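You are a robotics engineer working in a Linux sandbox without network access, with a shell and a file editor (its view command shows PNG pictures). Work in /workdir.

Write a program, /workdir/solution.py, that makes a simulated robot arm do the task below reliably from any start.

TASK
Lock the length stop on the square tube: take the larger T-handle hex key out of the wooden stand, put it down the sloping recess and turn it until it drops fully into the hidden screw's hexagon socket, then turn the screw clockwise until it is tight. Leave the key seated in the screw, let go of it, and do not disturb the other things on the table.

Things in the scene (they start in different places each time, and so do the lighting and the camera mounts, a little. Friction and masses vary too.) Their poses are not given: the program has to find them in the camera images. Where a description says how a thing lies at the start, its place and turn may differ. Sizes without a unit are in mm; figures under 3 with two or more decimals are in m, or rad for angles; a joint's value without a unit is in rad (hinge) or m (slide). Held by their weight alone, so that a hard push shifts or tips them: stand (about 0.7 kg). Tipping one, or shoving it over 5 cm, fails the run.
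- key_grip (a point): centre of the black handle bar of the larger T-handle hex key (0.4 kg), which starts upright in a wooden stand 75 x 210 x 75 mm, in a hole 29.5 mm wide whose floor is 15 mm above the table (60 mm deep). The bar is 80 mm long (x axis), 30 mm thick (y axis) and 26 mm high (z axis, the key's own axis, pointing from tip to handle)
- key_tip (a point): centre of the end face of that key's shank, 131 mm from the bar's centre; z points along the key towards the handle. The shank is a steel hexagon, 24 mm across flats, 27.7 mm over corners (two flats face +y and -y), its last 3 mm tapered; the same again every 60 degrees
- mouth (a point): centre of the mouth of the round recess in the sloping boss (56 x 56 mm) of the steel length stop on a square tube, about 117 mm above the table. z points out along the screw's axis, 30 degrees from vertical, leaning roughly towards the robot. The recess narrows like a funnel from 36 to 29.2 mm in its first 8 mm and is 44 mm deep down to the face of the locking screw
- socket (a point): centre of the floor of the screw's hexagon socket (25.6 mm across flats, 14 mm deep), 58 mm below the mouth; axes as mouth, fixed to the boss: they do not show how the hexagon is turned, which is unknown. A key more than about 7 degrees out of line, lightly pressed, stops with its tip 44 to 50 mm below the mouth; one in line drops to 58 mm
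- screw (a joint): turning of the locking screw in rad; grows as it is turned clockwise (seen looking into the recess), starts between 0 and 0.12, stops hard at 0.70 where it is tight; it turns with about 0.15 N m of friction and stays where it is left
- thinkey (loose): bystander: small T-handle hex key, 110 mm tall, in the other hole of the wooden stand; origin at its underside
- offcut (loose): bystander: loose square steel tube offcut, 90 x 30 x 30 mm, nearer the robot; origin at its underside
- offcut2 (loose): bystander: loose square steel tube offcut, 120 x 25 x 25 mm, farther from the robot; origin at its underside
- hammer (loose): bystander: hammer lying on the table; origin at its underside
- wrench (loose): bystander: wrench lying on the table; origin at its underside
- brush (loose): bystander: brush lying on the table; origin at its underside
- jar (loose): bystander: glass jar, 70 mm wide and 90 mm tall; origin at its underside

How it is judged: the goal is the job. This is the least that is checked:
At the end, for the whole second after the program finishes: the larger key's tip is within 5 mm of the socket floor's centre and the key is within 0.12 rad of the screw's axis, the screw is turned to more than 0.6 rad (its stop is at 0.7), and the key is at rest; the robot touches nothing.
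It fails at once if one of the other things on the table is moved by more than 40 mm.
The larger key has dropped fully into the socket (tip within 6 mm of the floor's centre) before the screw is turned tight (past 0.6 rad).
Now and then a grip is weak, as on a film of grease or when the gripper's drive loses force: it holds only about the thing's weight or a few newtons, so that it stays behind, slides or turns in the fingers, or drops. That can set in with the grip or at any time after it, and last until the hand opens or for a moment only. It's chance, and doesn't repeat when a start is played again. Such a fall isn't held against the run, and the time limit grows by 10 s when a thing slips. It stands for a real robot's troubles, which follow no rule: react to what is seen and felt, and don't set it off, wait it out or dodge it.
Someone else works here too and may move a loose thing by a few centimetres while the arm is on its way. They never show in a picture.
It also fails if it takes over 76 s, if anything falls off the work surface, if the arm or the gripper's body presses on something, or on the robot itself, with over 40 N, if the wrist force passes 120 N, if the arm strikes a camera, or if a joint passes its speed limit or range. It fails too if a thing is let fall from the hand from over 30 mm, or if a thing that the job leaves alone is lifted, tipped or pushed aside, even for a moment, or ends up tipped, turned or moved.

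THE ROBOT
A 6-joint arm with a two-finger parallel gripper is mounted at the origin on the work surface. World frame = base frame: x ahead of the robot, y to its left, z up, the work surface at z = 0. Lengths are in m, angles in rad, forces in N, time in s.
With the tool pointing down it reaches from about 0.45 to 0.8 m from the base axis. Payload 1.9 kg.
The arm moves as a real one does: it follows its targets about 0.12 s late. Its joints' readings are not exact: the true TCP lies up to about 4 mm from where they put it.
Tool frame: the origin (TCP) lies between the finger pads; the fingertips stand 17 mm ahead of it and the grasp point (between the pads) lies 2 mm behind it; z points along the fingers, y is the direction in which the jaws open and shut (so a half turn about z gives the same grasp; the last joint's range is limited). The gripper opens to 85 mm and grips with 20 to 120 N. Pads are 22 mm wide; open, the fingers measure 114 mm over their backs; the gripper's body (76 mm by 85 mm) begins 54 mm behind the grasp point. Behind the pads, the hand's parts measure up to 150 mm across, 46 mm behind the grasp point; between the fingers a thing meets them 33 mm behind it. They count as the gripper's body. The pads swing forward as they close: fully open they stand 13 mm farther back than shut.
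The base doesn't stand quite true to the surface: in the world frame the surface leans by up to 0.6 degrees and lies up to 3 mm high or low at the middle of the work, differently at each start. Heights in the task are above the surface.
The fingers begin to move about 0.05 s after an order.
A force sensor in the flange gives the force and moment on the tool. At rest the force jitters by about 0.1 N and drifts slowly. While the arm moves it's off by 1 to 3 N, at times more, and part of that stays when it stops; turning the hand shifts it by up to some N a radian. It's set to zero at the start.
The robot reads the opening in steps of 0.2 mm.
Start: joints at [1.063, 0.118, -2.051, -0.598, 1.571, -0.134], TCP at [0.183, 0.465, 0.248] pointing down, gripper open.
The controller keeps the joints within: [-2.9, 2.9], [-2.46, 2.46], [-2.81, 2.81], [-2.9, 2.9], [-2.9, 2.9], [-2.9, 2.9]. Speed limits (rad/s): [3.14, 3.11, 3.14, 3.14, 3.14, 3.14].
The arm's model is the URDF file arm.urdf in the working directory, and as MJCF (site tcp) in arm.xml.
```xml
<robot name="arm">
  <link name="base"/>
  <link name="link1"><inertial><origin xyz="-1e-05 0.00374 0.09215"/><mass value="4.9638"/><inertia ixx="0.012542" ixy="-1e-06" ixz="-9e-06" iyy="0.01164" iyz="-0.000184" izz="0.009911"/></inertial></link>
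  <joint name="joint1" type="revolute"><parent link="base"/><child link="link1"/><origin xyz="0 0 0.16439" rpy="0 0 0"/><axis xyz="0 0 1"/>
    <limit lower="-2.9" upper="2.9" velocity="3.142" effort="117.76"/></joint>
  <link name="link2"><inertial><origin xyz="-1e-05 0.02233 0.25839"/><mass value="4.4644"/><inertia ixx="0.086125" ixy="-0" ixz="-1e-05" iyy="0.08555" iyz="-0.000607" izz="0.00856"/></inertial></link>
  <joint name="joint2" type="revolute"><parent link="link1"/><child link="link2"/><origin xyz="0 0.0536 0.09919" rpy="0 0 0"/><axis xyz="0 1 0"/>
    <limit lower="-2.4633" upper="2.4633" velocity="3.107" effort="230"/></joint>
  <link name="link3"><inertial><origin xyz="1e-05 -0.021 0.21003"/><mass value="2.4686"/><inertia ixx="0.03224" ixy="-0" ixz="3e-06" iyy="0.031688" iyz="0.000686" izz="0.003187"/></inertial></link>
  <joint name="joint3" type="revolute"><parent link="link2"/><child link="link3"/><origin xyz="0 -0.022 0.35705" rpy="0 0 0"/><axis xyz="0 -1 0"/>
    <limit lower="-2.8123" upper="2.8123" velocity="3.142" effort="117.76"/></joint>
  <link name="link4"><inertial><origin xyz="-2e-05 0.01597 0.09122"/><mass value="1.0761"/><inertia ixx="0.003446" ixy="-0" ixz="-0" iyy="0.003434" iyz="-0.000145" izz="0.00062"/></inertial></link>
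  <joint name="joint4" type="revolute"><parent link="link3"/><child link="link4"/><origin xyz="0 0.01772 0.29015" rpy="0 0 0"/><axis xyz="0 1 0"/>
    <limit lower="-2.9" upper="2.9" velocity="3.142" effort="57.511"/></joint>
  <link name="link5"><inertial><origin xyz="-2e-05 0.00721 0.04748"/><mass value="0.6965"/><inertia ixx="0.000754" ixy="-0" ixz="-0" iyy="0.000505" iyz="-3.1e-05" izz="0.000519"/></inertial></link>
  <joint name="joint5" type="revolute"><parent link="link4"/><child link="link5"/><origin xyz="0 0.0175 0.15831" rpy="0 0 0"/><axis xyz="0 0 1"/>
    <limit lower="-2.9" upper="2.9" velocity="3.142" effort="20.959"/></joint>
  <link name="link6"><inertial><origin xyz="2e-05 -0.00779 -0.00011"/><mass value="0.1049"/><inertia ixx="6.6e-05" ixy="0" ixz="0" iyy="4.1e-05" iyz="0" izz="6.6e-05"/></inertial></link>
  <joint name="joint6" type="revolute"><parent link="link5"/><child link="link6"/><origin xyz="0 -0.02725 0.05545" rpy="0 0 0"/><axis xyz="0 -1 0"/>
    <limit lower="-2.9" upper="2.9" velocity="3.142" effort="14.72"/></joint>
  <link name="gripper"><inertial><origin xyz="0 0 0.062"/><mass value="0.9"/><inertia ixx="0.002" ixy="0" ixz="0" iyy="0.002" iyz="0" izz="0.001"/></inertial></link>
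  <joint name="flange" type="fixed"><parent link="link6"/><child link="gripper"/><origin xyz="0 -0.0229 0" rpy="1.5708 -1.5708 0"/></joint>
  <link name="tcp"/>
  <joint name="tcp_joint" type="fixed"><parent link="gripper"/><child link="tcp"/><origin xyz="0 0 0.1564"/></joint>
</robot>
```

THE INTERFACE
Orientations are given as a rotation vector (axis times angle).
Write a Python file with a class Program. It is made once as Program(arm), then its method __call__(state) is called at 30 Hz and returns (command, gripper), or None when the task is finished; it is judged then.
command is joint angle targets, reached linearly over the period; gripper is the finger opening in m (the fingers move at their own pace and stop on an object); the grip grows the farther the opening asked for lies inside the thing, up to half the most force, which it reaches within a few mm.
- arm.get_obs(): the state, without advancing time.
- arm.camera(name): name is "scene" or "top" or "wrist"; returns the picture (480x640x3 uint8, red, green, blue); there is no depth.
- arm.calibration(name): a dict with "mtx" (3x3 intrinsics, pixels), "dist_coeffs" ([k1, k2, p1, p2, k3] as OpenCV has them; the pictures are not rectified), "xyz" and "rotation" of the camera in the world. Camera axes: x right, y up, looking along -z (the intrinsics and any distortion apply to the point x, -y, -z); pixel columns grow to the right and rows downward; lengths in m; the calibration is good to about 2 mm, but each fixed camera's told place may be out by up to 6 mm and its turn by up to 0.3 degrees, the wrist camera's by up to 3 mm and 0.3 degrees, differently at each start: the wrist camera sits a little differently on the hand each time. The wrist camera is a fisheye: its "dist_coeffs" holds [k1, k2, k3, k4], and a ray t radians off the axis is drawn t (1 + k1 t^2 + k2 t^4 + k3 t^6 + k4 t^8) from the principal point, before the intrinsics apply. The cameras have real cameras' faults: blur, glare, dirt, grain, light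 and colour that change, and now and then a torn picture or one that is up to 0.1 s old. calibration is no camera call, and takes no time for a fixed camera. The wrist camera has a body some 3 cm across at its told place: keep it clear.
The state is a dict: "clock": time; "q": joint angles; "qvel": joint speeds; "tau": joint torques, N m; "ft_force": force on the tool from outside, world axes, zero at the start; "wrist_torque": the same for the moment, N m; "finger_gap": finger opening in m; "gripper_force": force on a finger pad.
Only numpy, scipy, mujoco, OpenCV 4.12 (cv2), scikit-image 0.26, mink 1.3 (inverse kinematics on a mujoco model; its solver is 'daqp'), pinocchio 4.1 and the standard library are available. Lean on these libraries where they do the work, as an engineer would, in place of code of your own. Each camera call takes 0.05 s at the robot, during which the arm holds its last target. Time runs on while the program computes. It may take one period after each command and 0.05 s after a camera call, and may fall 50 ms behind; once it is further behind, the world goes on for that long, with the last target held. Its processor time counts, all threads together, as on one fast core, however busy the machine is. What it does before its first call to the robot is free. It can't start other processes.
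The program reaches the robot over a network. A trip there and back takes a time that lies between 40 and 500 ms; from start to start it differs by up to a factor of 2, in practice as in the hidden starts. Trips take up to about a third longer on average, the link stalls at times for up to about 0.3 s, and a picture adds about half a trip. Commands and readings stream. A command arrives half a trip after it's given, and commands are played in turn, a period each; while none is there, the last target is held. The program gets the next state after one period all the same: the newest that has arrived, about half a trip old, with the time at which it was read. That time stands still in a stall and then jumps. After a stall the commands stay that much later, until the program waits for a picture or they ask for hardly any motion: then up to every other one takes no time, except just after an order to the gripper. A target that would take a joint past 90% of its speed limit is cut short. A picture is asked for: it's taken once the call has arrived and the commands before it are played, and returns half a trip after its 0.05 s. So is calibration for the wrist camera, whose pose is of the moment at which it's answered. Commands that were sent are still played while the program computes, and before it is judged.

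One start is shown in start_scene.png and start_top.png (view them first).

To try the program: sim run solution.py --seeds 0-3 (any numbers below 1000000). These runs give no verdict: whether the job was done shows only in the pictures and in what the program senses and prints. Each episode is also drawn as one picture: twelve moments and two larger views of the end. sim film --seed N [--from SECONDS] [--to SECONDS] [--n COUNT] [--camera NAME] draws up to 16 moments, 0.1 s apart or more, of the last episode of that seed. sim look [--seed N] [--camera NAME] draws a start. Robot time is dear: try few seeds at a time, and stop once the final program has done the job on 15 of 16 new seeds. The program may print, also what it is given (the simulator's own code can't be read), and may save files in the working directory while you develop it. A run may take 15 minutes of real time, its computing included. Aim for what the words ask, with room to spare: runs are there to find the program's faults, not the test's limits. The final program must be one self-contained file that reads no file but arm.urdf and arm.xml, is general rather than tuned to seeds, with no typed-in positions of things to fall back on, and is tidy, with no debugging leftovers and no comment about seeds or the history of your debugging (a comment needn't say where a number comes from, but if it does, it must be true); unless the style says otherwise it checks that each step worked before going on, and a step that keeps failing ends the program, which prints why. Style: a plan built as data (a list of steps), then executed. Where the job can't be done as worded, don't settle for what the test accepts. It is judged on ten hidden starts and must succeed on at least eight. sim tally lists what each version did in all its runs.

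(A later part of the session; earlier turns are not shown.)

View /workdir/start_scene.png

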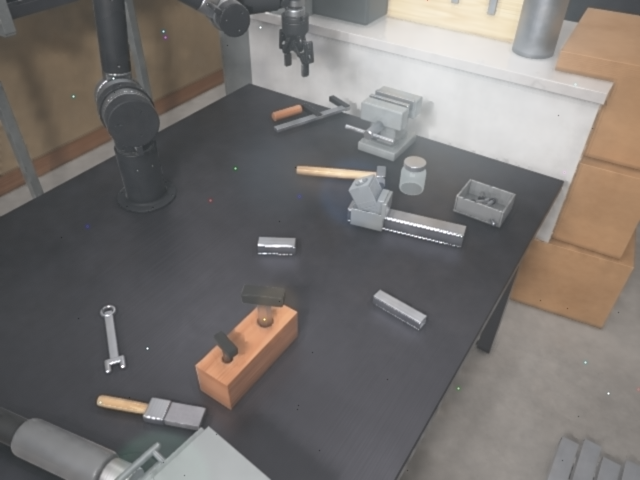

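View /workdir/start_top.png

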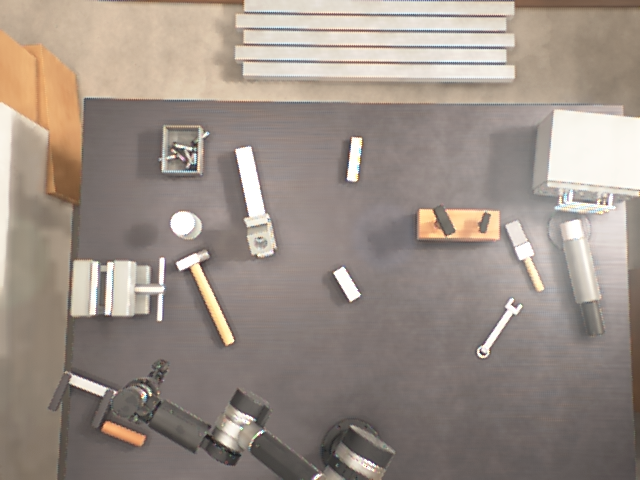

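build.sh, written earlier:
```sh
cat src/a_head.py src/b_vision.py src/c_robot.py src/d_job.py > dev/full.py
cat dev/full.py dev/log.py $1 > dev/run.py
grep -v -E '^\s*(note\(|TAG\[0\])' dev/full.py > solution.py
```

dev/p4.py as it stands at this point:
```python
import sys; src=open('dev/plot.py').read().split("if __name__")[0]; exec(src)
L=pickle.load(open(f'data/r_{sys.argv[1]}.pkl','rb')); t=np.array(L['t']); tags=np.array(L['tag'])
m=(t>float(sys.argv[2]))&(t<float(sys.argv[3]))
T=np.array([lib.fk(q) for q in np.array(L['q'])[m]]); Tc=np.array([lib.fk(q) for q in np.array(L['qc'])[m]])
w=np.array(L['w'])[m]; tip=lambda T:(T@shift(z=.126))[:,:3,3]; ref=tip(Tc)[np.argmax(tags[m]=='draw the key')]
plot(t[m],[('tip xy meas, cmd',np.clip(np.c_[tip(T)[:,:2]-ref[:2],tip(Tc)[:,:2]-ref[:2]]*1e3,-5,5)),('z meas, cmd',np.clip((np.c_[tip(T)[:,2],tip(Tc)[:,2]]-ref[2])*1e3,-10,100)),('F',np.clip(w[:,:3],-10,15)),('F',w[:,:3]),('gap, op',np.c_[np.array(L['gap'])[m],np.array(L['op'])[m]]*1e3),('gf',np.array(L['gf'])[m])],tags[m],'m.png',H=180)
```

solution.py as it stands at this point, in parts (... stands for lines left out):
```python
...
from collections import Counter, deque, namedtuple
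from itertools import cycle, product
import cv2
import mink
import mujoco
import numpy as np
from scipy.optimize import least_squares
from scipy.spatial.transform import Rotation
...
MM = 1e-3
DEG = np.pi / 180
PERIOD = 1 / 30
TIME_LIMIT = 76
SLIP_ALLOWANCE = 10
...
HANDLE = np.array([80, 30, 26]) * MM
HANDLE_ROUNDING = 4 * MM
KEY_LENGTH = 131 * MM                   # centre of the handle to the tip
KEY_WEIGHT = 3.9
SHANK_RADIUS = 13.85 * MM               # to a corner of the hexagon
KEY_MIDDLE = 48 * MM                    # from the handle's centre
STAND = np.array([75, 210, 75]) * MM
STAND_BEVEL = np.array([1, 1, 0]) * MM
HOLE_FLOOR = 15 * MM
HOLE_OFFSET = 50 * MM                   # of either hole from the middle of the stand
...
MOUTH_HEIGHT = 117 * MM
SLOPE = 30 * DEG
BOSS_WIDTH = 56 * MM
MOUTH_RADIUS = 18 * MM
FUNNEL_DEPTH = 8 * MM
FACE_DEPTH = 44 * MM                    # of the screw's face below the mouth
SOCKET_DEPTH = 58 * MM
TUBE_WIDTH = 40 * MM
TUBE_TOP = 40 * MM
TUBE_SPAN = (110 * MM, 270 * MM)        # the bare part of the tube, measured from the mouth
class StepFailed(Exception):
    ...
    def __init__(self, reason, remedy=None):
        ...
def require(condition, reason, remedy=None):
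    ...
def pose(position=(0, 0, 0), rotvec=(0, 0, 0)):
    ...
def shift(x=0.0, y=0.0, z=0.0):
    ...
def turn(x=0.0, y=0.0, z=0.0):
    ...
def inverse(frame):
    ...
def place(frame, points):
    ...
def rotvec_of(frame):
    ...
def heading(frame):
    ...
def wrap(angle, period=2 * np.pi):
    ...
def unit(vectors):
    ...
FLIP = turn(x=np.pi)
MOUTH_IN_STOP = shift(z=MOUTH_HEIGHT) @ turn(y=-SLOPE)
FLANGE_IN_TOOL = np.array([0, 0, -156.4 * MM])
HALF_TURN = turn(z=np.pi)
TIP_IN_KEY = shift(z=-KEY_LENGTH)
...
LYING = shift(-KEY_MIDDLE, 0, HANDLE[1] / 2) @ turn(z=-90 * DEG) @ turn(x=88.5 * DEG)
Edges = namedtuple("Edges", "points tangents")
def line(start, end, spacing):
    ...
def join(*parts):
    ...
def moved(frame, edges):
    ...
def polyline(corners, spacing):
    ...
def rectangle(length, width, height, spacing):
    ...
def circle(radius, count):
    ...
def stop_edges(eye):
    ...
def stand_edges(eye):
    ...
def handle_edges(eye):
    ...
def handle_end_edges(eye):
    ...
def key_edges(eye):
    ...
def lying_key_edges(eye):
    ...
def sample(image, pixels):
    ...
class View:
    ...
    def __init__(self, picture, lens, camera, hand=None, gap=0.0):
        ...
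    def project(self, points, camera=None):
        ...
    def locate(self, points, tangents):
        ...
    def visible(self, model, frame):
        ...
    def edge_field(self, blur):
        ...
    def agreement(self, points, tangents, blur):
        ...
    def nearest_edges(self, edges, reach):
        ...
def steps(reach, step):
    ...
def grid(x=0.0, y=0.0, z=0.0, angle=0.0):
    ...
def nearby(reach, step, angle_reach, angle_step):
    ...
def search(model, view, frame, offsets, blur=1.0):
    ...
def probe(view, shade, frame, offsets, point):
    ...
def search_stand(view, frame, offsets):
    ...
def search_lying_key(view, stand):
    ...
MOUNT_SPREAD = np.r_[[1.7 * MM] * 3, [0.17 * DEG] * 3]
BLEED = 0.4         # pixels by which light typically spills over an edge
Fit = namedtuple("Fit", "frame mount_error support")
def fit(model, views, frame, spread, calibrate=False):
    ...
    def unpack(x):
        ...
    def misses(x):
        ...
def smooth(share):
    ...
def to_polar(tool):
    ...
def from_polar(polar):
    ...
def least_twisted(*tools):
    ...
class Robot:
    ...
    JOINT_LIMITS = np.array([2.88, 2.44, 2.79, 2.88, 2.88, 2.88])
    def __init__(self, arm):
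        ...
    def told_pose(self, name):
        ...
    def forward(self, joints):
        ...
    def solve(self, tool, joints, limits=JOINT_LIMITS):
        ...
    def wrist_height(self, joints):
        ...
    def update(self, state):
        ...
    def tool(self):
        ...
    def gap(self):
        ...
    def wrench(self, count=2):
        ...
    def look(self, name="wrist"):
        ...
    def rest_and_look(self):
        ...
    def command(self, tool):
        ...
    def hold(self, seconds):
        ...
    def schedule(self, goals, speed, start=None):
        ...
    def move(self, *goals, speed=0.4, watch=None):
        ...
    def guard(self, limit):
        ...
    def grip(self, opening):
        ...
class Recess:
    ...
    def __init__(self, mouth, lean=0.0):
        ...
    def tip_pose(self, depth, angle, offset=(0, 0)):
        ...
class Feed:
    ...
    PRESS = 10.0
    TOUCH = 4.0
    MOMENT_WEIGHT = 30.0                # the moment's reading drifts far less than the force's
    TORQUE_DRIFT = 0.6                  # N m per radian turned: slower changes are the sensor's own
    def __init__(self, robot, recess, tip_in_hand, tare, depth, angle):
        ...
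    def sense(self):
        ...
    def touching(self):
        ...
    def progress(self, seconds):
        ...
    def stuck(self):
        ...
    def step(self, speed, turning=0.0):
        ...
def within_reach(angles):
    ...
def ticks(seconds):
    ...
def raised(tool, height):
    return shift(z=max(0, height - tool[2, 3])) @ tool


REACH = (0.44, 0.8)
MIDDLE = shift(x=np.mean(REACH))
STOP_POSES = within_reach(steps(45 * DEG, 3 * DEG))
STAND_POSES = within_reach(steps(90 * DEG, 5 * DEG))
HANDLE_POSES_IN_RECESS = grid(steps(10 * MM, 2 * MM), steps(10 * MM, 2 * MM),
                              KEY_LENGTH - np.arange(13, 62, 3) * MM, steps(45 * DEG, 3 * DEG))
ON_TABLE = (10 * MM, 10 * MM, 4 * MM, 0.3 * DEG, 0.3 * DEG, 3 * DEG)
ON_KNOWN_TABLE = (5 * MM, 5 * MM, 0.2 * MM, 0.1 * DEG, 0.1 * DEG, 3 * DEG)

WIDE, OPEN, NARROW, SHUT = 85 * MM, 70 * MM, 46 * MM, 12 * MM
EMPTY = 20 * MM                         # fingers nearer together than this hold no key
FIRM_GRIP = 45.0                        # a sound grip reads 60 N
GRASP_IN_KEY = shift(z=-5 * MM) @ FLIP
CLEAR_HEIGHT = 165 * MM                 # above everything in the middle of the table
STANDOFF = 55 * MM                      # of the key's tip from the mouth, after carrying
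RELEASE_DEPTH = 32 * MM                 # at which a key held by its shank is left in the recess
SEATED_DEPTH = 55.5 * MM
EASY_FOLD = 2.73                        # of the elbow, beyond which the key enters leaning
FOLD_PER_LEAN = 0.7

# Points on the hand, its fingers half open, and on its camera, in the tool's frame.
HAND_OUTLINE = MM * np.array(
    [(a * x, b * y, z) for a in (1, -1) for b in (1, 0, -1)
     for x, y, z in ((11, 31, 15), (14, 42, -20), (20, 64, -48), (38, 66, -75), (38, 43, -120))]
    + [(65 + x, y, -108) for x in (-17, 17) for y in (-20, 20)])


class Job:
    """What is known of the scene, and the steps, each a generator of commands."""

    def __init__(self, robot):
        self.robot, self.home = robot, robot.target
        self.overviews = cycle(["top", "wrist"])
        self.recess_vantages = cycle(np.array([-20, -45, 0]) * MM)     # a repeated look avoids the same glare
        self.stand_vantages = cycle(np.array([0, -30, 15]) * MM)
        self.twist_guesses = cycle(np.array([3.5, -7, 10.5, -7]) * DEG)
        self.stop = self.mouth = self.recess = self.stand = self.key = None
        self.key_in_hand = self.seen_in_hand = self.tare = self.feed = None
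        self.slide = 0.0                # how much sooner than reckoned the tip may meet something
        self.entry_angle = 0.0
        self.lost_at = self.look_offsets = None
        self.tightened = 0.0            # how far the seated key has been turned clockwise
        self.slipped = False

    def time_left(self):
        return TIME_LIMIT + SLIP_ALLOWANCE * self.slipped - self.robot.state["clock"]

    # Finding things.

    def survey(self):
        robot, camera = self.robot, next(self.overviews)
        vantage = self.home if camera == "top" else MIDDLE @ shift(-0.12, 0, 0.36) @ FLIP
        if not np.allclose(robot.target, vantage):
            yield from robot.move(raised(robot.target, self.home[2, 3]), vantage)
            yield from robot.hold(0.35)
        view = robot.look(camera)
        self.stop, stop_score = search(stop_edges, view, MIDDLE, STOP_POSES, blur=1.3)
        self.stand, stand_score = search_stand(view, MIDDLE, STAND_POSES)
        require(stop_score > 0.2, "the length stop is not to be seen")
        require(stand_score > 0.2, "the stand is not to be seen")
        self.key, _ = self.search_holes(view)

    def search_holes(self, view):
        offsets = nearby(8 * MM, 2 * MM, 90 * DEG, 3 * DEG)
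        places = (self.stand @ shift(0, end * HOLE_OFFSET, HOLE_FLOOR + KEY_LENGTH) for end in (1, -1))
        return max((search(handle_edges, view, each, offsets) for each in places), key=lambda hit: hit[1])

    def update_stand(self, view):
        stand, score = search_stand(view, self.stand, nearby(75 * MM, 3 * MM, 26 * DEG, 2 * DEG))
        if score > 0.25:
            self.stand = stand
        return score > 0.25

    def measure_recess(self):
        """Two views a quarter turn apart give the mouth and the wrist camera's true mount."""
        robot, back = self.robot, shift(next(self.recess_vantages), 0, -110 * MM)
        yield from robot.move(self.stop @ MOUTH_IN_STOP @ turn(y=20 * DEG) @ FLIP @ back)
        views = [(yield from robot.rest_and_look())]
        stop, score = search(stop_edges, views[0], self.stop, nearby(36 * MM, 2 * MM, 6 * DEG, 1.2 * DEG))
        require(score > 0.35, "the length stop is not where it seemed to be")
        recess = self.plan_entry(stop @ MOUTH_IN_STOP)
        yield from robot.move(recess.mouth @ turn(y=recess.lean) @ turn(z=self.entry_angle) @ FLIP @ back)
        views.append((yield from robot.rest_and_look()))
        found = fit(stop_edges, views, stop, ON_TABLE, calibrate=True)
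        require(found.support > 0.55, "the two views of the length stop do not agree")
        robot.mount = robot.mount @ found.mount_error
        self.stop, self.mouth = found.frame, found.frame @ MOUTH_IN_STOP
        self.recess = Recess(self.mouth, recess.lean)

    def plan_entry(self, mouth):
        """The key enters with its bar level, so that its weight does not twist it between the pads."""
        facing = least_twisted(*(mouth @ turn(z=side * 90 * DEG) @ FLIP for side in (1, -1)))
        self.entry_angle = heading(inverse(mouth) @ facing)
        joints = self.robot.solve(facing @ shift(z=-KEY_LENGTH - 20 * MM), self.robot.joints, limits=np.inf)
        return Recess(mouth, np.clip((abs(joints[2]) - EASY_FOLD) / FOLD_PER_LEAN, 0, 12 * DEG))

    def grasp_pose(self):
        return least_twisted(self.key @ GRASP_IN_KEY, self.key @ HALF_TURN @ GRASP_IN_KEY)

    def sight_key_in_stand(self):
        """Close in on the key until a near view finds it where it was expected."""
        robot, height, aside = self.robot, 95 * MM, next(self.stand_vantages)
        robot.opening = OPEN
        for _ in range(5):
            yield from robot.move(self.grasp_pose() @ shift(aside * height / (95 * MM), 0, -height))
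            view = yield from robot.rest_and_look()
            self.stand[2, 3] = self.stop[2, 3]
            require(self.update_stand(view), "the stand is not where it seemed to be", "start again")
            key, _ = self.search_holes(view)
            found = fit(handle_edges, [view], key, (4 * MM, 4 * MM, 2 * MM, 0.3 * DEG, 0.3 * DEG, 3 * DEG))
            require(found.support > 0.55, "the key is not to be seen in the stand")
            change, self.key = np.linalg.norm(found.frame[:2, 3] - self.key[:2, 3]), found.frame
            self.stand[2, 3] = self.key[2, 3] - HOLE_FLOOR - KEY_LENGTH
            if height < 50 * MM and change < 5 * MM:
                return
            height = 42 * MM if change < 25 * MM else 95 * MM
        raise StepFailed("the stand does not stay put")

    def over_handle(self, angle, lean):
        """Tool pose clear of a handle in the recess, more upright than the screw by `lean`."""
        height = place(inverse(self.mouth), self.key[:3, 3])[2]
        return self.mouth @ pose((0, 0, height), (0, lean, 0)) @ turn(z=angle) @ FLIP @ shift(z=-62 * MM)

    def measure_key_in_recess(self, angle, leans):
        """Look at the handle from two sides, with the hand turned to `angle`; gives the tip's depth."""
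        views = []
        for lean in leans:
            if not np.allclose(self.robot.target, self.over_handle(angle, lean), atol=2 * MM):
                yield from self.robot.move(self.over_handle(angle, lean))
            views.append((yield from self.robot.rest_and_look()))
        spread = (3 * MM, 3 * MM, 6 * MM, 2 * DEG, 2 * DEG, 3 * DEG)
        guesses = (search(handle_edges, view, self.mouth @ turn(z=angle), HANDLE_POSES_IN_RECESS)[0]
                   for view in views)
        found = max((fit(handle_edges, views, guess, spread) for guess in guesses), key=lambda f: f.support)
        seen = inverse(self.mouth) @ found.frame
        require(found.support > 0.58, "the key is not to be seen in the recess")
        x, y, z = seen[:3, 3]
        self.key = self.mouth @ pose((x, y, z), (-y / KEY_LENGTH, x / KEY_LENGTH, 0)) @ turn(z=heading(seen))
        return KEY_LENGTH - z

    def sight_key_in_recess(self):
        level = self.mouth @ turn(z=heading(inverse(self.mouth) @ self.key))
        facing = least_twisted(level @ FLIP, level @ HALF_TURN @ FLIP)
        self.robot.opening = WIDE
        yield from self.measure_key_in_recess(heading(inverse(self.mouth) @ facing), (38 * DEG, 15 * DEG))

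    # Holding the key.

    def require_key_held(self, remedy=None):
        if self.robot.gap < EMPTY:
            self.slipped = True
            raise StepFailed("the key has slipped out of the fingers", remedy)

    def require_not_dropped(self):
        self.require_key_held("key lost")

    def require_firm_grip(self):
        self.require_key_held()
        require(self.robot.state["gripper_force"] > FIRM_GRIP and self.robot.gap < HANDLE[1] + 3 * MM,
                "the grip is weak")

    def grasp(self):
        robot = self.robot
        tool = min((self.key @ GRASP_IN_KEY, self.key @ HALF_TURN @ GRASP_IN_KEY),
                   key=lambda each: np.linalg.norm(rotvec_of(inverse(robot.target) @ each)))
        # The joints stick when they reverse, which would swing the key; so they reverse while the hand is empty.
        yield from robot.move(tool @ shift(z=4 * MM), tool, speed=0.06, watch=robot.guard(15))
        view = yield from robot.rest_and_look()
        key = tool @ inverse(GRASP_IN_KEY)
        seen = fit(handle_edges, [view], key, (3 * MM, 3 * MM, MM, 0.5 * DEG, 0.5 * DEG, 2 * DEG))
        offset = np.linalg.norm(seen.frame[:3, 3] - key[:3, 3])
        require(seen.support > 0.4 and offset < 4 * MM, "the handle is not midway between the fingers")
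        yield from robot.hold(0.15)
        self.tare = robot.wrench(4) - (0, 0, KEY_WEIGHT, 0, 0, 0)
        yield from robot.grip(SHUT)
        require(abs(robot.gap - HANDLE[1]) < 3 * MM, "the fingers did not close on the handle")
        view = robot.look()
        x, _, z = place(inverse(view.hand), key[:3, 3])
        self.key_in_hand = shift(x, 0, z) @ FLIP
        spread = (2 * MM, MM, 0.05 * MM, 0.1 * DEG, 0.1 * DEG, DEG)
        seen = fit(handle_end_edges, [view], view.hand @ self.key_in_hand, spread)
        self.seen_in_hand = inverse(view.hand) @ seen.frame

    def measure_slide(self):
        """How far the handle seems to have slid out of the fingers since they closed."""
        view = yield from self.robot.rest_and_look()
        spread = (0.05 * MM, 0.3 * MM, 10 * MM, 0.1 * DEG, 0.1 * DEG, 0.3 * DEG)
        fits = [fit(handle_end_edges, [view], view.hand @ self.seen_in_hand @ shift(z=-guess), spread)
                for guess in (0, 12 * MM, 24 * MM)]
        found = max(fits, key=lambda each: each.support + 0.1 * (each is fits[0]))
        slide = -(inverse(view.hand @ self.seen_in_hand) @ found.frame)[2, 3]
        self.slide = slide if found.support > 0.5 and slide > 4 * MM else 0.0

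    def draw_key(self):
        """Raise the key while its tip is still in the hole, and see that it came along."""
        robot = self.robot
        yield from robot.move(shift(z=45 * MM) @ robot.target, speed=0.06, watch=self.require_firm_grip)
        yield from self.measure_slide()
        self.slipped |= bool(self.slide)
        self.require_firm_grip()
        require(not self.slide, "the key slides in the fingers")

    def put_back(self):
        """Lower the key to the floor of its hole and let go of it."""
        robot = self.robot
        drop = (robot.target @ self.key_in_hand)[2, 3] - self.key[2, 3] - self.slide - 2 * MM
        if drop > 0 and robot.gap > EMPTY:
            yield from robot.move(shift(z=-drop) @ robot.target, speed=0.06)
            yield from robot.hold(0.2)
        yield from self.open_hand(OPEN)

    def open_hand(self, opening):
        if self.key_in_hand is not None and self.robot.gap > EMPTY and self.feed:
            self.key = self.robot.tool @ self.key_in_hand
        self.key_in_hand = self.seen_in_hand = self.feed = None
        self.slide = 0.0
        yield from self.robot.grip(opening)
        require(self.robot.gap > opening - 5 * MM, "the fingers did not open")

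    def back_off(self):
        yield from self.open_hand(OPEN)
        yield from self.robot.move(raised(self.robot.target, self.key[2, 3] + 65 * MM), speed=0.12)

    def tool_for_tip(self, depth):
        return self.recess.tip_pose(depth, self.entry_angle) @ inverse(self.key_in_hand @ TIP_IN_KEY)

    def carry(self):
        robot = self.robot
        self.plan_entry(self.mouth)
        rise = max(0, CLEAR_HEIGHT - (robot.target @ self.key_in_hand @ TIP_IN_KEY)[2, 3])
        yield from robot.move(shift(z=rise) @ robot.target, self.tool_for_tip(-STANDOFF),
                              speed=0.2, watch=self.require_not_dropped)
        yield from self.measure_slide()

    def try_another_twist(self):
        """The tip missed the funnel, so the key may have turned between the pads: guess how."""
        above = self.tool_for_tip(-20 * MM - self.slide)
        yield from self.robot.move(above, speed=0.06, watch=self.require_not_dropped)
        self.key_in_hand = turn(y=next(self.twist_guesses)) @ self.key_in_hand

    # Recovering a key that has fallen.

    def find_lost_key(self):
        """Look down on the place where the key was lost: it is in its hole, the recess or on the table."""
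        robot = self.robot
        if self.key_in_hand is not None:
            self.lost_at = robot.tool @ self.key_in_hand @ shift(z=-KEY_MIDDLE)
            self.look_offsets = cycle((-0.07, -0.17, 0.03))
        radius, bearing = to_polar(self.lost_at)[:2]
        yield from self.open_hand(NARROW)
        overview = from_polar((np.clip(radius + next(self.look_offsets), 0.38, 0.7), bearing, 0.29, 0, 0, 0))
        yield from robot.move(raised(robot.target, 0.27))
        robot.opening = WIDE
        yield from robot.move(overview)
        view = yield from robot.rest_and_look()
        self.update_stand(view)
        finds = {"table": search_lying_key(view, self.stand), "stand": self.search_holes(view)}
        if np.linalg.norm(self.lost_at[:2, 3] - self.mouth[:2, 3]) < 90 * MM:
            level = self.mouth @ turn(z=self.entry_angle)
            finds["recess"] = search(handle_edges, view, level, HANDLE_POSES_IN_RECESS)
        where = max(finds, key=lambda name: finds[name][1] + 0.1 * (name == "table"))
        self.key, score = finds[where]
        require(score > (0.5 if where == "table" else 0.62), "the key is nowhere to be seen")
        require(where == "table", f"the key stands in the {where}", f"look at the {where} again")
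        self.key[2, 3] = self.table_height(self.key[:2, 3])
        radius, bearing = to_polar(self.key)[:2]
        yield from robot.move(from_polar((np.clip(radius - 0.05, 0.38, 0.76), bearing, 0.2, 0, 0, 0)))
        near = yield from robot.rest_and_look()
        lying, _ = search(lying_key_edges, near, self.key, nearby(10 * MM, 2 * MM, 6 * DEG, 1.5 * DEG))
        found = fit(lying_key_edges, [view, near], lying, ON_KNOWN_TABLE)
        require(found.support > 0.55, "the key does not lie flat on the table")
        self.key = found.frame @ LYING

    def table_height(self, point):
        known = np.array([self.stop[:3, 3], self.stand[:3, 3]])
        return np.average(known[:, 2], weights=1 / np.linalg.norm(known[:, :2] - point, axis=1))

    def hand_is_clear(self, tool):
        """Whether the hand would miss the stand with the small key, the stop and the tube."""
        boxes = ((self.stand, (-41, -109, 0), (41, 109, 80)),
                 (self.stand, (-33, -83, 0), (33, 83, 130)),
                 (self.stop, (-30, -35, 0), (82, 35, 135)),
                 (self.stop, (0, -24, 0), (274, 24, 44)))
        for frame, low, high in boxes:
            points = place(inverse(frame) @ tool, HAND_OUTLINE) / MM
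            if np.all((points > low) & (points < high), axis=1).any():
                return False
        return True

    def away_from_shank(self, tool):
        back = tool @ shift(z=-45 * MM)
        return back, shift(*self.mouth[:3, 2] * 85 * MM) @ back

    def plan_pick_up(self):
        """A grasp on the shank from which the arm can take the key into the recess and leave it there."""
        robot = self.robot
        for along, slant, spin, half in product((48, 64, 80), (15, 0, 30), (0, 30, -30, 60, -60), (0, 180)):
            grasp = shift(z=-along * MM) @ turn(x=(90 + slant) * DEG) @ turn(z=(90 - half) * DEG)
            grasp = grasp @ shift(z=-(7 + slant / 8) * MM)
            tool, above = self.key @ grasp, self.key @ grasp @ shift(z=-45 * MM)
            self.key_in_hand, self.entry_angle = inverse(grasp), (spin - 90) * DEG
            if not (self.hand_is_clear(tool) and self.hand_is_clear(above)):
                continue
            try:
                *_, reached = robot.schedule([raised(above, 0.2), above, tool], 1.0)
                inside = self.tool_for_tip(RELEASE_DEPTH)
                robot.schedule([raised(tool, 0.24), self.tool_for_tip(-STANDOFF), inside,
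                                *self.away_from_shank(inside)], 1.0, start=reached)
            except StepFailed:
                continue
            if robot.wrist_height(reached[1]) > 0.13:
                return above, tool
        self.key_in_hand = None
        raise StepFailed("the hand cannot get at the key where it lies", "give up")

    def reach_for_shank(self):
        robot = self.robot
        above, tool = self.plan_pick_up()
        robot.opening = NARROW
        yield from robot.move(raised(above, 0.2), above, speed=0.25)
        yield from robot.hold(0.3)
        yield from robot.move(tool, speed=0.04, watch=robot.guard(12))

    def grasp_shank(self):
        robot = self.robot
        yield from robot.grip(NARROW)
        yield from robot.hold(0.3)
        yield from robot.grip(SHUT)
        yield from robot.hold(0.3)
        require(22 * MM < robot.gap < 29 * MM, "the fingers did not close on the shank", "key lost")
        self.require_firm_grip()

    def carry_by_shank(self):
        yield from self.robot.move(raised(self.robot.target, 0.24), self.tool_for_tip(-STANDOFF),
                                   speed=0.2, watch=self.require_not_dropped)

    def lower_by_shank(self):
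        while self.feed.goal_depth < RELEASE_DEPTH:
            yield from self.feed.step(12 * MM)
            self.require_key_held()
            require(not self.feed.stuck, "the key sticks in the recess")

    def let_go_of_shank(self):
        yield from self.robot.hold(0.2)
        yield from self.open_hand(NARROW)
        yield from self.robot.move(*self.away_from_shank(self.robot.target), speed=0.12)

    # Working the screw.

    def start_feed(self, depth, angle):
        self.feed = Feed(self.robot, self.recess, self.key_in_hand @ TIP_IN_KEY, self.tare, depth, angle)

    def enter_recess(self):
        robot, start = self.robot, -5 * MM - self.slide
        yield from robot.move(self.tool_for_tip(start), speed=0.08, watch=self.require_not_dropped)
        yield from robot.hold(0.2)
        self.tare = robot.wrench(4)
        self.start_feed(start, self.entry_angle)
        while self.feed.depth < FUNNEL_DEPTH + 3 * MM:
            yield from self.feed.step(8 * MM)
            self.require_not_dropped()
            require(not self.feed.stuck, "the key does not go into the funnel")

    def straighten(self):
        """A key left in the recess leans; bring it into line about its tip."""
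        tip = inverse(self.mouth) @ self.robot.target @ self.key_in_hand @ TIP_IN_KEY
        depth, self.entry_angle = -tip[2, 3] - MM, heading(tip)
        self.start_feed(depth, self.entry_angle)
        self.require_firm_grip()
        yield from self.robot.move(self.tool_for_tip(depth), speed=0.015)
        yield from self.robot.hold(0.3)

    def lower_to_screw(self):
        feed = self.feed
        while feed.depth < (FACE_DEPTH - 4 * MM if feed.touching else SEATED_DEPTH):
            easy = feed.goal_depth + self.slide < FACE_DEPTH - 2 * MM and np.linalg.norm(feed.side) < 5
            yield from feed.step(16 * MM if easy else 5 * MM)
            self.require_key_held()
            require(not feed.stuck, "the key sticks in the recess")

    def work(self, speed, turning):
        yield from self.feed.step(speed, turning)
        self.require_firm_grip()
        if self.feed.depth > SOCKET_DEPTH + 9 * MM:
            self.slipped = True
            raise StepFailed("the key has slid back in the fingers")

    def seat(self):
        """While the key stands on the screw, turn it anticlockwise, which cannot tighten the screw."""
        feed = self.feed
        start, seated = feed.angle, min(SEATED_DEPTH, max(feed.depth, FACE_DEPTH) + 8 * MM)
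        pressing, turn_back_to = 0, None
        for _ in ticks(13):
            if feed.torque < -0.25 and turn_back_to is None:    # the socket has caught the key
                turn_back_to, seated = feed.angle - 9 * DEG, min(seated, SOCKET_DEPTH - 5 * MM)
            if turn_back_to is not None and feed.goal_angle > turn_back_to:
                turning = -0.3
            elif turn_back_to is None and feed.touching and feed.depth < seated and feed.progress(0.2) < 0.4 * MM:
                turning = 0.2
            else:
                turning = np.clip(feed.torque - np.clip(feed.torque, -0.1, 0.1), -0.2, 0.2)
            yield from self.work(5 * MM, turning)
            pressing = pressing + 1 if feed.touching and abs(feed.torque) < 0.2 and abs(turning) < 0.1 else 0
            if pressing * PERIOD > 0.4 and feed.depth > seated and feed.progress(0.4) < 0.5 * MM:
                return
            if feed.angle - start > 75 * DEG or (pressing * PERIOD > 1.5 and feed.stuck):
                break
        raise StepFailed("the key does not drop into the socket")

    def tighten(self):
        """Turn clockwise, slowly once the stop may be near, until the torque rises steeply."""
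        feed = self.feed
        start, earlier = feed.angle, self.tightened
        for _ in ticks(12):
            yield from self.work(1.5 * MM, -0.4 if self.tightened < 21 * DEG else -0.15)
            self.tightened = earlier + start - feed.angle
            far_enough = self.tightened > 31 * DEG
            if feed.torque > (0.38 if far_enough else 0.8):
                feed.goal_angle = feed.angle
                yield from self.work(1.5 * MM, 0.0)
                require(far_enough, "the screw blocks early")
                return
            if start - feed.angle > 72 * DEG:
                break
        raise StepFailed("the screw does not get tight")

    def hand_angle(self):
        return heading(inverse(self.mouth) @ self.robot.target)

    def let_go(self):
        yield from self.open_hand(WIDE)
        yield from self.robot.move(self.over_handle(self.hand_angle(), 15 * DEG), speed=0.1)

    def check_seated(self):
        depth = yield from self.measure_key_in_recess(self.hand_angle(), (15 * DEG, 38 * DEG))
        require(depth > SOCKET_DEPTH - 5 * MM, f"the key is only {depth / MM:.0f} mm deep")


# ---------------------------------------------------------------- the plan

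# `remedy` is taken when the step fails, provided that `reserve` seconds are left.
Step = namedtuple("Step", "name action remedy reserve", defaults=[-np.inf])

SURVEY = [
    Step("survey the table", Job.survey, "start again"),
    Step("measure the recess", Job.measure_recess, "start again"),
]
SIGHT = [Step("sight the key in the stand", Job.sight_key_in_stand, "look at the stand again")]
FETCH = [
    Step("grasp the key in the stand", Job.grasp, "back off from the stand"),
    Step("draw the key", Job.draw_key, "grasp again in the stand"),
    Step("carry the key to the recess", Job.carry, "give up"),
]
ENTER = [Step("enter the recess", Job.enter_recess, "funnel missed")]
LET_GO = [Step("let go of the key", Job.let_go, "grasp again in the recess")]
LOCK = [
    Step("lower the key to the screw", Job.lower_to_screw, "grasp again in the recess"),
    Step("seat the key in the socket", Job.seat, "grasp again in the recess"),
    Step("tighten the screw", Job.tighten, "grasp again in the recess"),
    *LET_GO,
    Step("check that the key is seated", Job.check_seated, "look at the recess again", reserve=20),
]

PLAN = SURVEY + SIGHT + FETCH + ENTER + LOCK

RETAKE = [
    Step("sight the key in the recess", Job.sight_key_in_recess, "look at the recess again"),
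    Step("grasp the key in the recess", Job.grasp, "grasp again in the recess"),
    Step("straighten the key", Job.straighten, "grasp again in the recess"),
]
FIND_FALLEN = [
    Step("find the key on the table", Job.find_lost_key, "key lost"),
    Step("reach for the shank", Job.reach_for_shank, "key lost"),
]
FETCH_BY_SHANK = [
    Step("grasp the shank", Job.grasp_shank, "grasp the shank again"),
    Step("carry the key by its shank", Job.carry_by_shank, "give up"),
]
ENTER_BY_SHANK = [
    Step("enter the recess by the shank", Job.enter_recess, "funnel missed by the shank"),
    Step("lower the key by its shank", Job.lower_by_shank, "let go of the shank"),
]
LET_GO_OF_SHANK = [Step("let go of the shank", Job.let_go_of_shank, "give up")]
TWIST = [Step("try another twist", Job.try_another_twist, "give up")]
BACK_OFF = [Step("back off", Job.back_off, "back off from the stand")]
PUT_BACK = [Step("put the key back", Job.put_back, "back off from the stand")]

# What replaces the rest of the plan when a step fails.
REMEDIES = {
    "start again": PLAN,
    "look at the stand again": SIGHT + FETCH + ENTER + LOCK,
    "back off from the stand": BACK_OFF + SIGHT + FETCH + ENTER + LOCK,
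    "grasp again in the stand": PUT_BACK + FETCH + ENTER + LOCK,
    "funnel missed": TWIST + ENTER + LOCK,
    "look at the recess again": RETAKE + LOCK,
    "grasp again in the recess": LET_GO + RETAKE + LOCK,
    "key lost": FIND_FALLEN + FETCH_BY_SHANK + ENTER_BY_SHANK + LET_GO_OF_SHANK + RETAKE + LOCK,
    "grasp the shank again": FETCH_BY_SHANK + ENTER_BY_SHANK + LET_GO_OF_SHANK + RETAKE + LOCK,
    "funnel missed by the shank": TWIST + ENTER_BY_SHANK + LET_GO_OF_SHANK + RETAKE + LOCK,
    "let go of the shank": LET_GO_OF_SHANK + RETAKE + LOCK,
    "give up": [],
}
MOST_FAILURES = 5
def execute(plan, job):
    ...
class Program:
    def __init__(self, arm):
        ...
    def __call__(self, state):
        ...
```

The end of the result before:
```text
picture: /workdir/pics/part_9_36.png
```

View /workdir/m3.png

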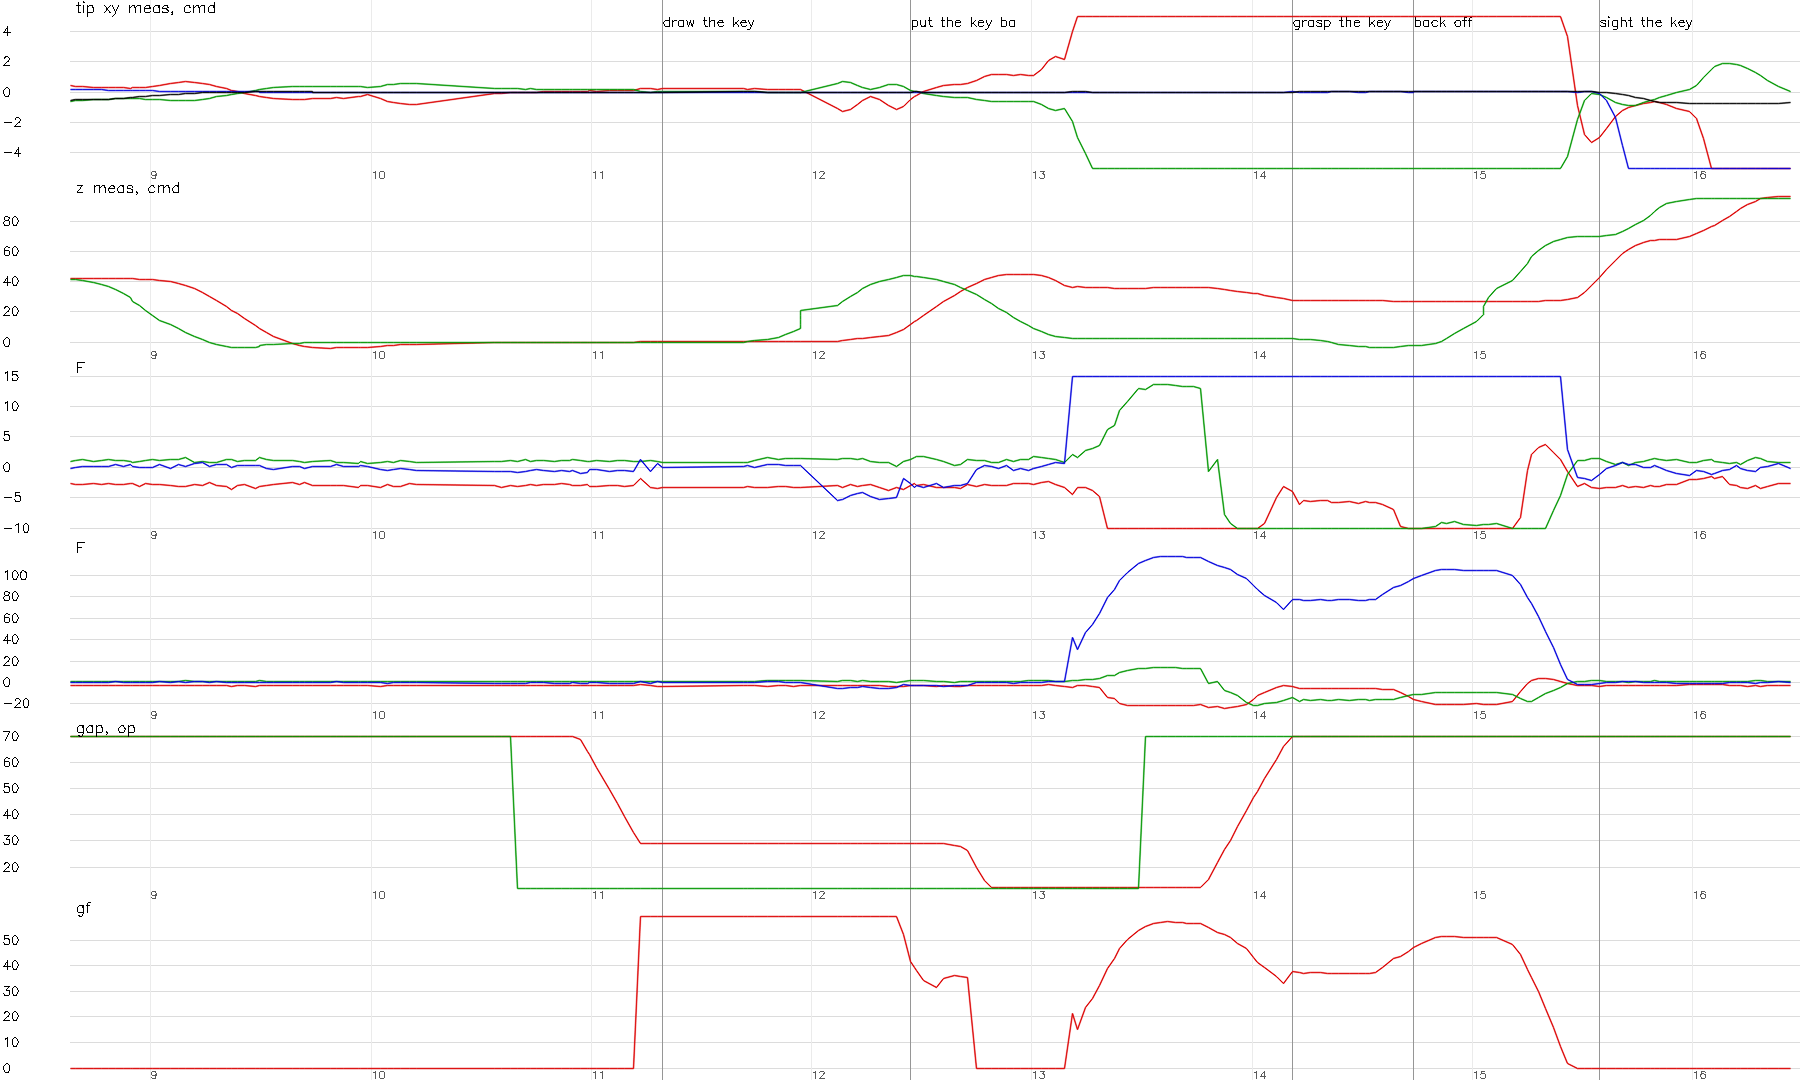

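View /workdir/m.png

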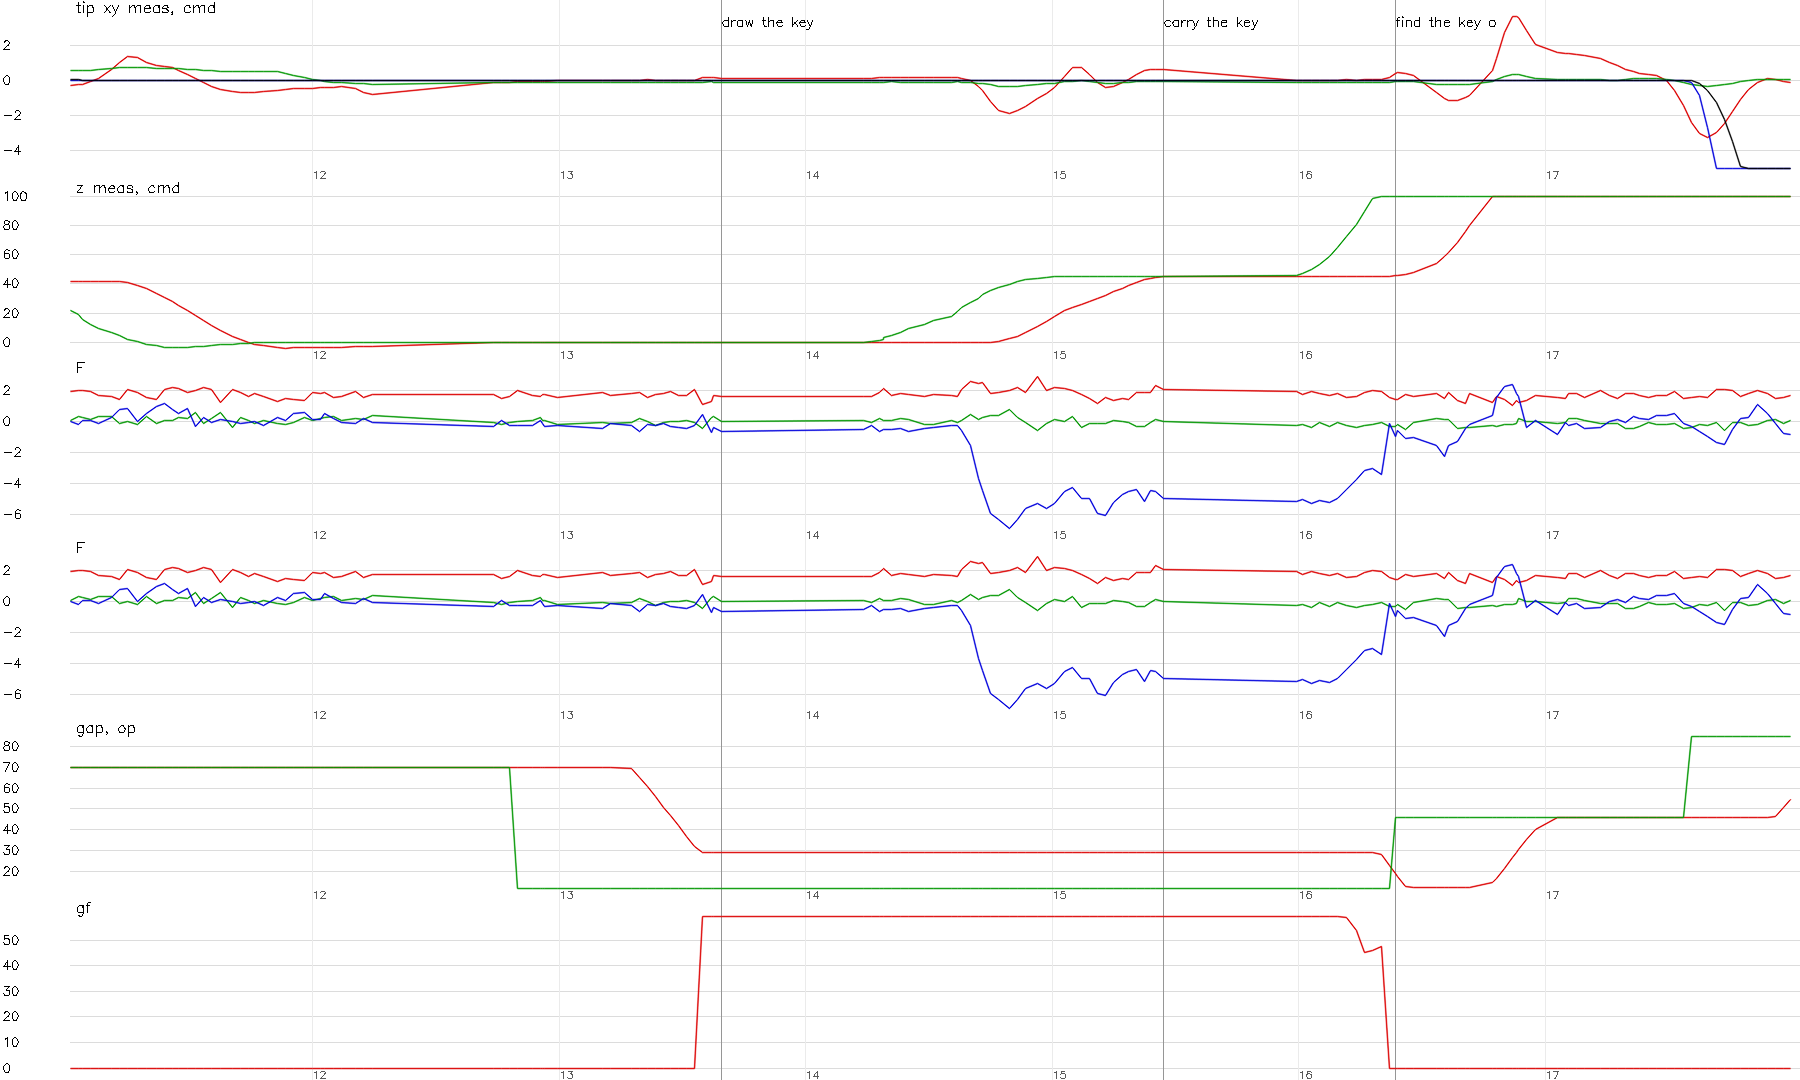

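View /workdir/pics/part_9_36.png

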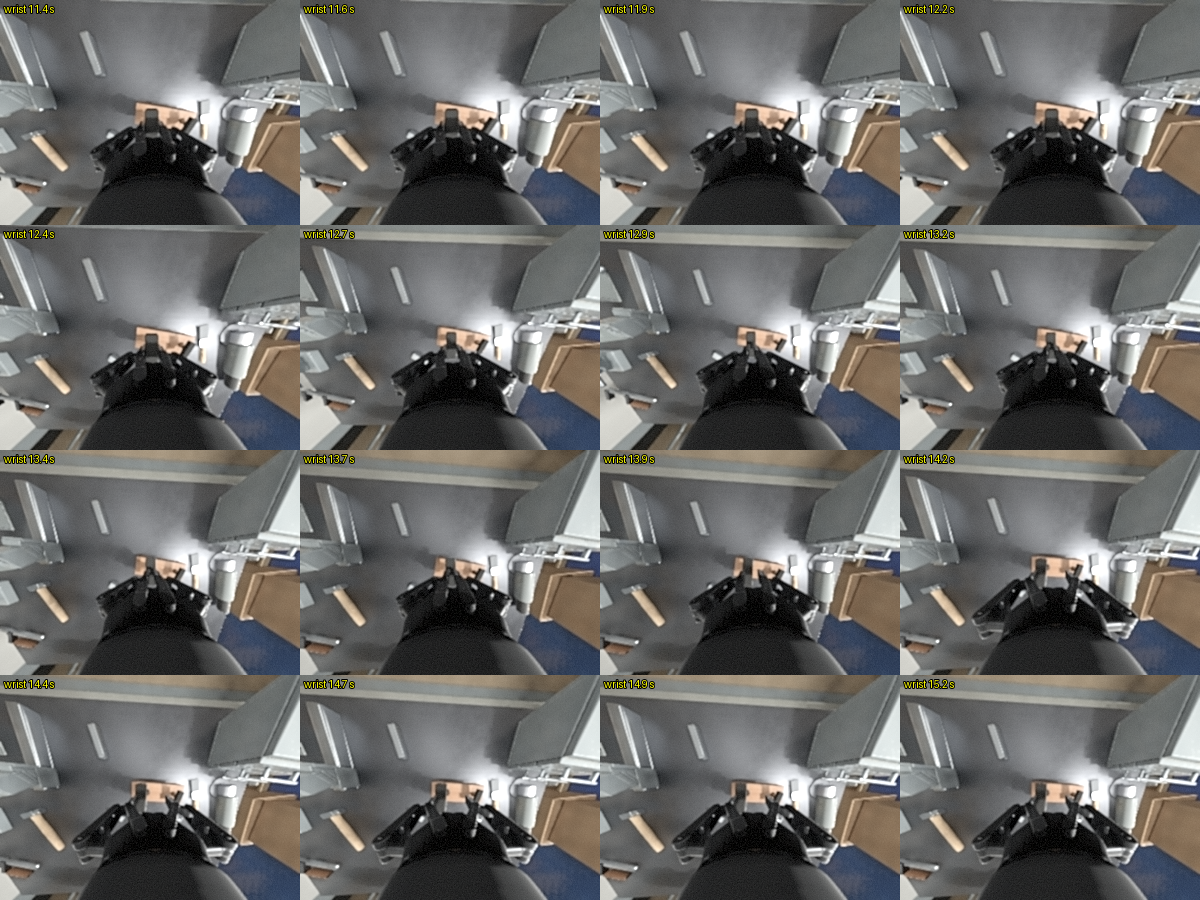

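```bash
cd /workdir && python - <<'E'
exec(open('dev/ed.py').read())
s=open(D).read()
i=s.index('    def draw_key'); j=s.index('    def open_hand')
print(s[i:j])
s=s[:i]+'''    def lift_key(self):
        """Raise the key a little, its tip still deep in the hole, and see that it came along."""
        robot = self.robot
        yield from robot.move(shift(z=FIRST_LIFT) @ robot.target, speed=0.03, watch=self.require_firm_grip)
        yield from self.measure_slide()
        self.slipped |= bool(self.slide)
        self.require_firm_grip()
        require(not self.slide, "the key slides in the fingers")

    def release_in_stand(self):
        """Open on the spot: lowering a key that has slid by an unknown amount would press hard on it."""
        yield from self.open_hand(OPEN)

'''+s[j:]
open(D,'w').write(s)
sub(D,'Step("draw the key", Job.draw_key,','Step("lift the key", Job.lift_key,')
sub(D,'PUT_BACK = [Step("put the key back", Job.put_back,','RELEASE = [Step("release the key in the stand", Job.release_in_stand,')
sub(D,'PUT_BACK + FETCH','RELEASE + FETCH')
sub(D,'CLEAR_HEIGHT = 165','FIRST_LIFT = 14 * MM                    # so little that a slipping handle stays between the pads\nCLEAR_HEIGHT = 165')
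sub(D,'''        yield from self.open_hand(OPEN)
        yield from self.robot.move(raised(self.robot.target, self.key[2, 3] + 65 * MM), speed=0.12)''','''        yield from self.open_hand(OPEN)
        yield from self.robot.move(raised(self.robot.target, self.key[2, 3] + 65 * MM), speed=0.12)''')
E
sed -i "s/draw the key/lift the key/" dev/p2.py dev/p4.py; cat dev/drop.py; sh build.sh; sim run dev/run.py --seeds 36-38 2>&1 | tail -70; sim tally | tail -2
```

```text
    def draw_key(self):
        """Raise the key while its tip is still in the hole, and see that it came along."""
        robot = self.robot
        yield from robot.move(shift(z=45 * MM) @ robot.target, speed=0.06, watch=self.require_firm_grip)
        yield from self.measure_slide()
        self.slipped |= bool(self.slide)
        self.require_firm_grip()
        require(not self.slide, "the key slides in the fingers")

    def put_back(self):
        """Lower the key to the floor of its hole and let go of it."""
        robot = self.robot
        drop = (robot.target @ self.key_in_hand)[2, 3] - self.key[2, 3] - self.slide - 2 * MM
        if drop > 0 and robot.gap > EMPTY:
            yield from robot.move(shift(z=-drop) @ robot.target, speed=0.06)
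            yield from robot.hold(0.2)
        yield from self.open_hand(OPEN)



_P2=Program
class Program(_P2):
    n=0
    def __call__(self,s):
        out=_P2.__call__(self,s)
        if out is not None and TAG[0]=='carry the key to the recess':
            self.n+=1
            at=30+int(abs(self.job.mouth[0,3])*1e5)%45
            if self.n==at: print('forced drop at tick',at,s['clock'])
            if at<=self.n<at+8: out=(out[0],.034)
        return out
seed 36: ran (41.3 s, 0.87 s of it while the program computed)
  peaks (forces smoothed over 0.04 s; joint_speed as a share of its limit): {'wrist_N': 27.7, 'joint_speed': 0.58}
  printed:
      0.0 survey 0.76 0.69 0.76
      4.8 recess 0.9 0.88 [-0.2   0.37 -0.14] [610.3  265.92  -1.52] 0.0
      6.8 stand 0.47 [-3. -6.]
      6.8 key 0.85 1.0 [  1.8   59.65 144.79] [ 583.55 -198.73  143.27]
      8.1 stand 0.54 [-3. 12.]
      8.1 key 0.85 0.93 [  2.98  48.39 145.22] [ 583.48 -198.11  143.7 ]
      10.1 between 0.85 [ 0.23 -0.9   0.01]
      11.2 held -0.12 -4.79 [ 0.27 -0.08 -4.79] 0.03 59.36
      12.6 slide 0.91 [1.  1.  0.2] 59.38
      16.3 slide 1.34 [0.92 0.92 0.44] 59.6
      24.2 contact 49.73 [-0. -0.]
      31.7 seated 60.7 32.54 [-0.2  0.6] None
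      35.2 tight 44.88 60.53 0.4
      39.3 in recess 0.96 [-3.47  0.62 72.24] 82.64
    Done: the screw is tight and the key is seated.
    log data/r_7825272.pkl
seed 37: ran (41.08 s, 0.82 s of it while the program computed)
  peaks (forces smoothed over 0.04 s; joint_speed as a share of its limit): {'wrist_N': 15.59, 'joint_speed': 0.53}
  printed:
      0.0 survey 0.69 0.73 0.65
      6.2 recess 0.76 0.68 [ 1.03 -0.5  -0.61] [ 614.91 -289.96   -0.9 ] 0.0
      8.4 stand 0.67 [ 0. -3.]
      8.4 key 0.74 0.93 [ -4.55  51.71 144.88] [608.45 251.71 143.98]
      9.7 stand 0.66 [0. 0.]
      9.7 key 0.81 0.89 [ -3.6   50.91 141.32] [609.4  250.91 140.42]
      11.7 between 0.92 [ 0.67  0.84 -0.59]
      12.9 held -0.17 -4.76 [ 0.4  -0.41 -4.76] 0.03 59.54
      14.2 slide 1.26 [0.88 0.96 0.44] 59.37
      18.5 slide 0.78 [0.48 0.32 0.32] 59.59
      25.7 contact 47.76 [0.94 0.44]
      30.7 seated 58.7 22.18 [0.65 1.18] None
      35.1 tight 53.73 58.65 0.39
      39.1 in recess 0.95 [-2.94  1.9  72.57] -116.24
    Done: the screw is tight and the key is seated.
    log data/r_7823848.pkl
seed 38: ran (39.96 s, 0.81 s of it while the program computed)
  peaks (forces smoothed over 0.04 s; joint_speed as a share of its limit): {'wrist_N': 18.47, 'joint_speed': 0.59}
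  printed:
      0.0 survey 0.82 0.65 0.62
      5.0 recess 0.91 0.94 [-0.1  -1.54 -0.84] [580.44  78.64  -0.8 ] 0.0
      7.7 stand 0.62 [-6. -6.]
      7.7 key 0.84 0.95 [  1.49  49.37 147.34] [668.28 -61.4  146.53]
      9.0 stand 0.63 [0. 0.]
      9.0 key 0.83 1.0 [  1.    49.69 144.72] [667.83 -61.04 143.92]
      11.0 between 1.0 [ 0.62 -0.21  0.76]
      12.1 held -0.03 -4.79 [ 0.37 -0.23 -4.79] 0.03 59.51
      13.5 slide -0.61 [1.   1.   0.36] 59.42
      16.6 slide 1.43 [0.8  0.8  0.36] 59.66
      24.8 contact 50.78 [-0.  0.]
      29.1 seated 61.59 -5.71 [0.39 0.2 ] -1.66
      33.9 tight 56.18 61.54 0.41
      38.0 in recess 0.84 [-4.08  0.6  70.74] -146.53
    Done: the screw is tight and the key is seated.
    log data/r_7823114.pkl
seed 36 drawn, picture: /workdir/pics/film_54_36.png
seed 37 drawn, picture: /workdir/pics/film_54_37.png
seed 38 drawn, picture: /workdir/pics/film_54_38.png
3 run
version 15, dev/run.py: 3 runs, on seeds 36-38; peak wrist force 28 N, highest fall 0 mm, largest shift of a thing to be left alone 0 mm
The program as it stands hasn't run.
```

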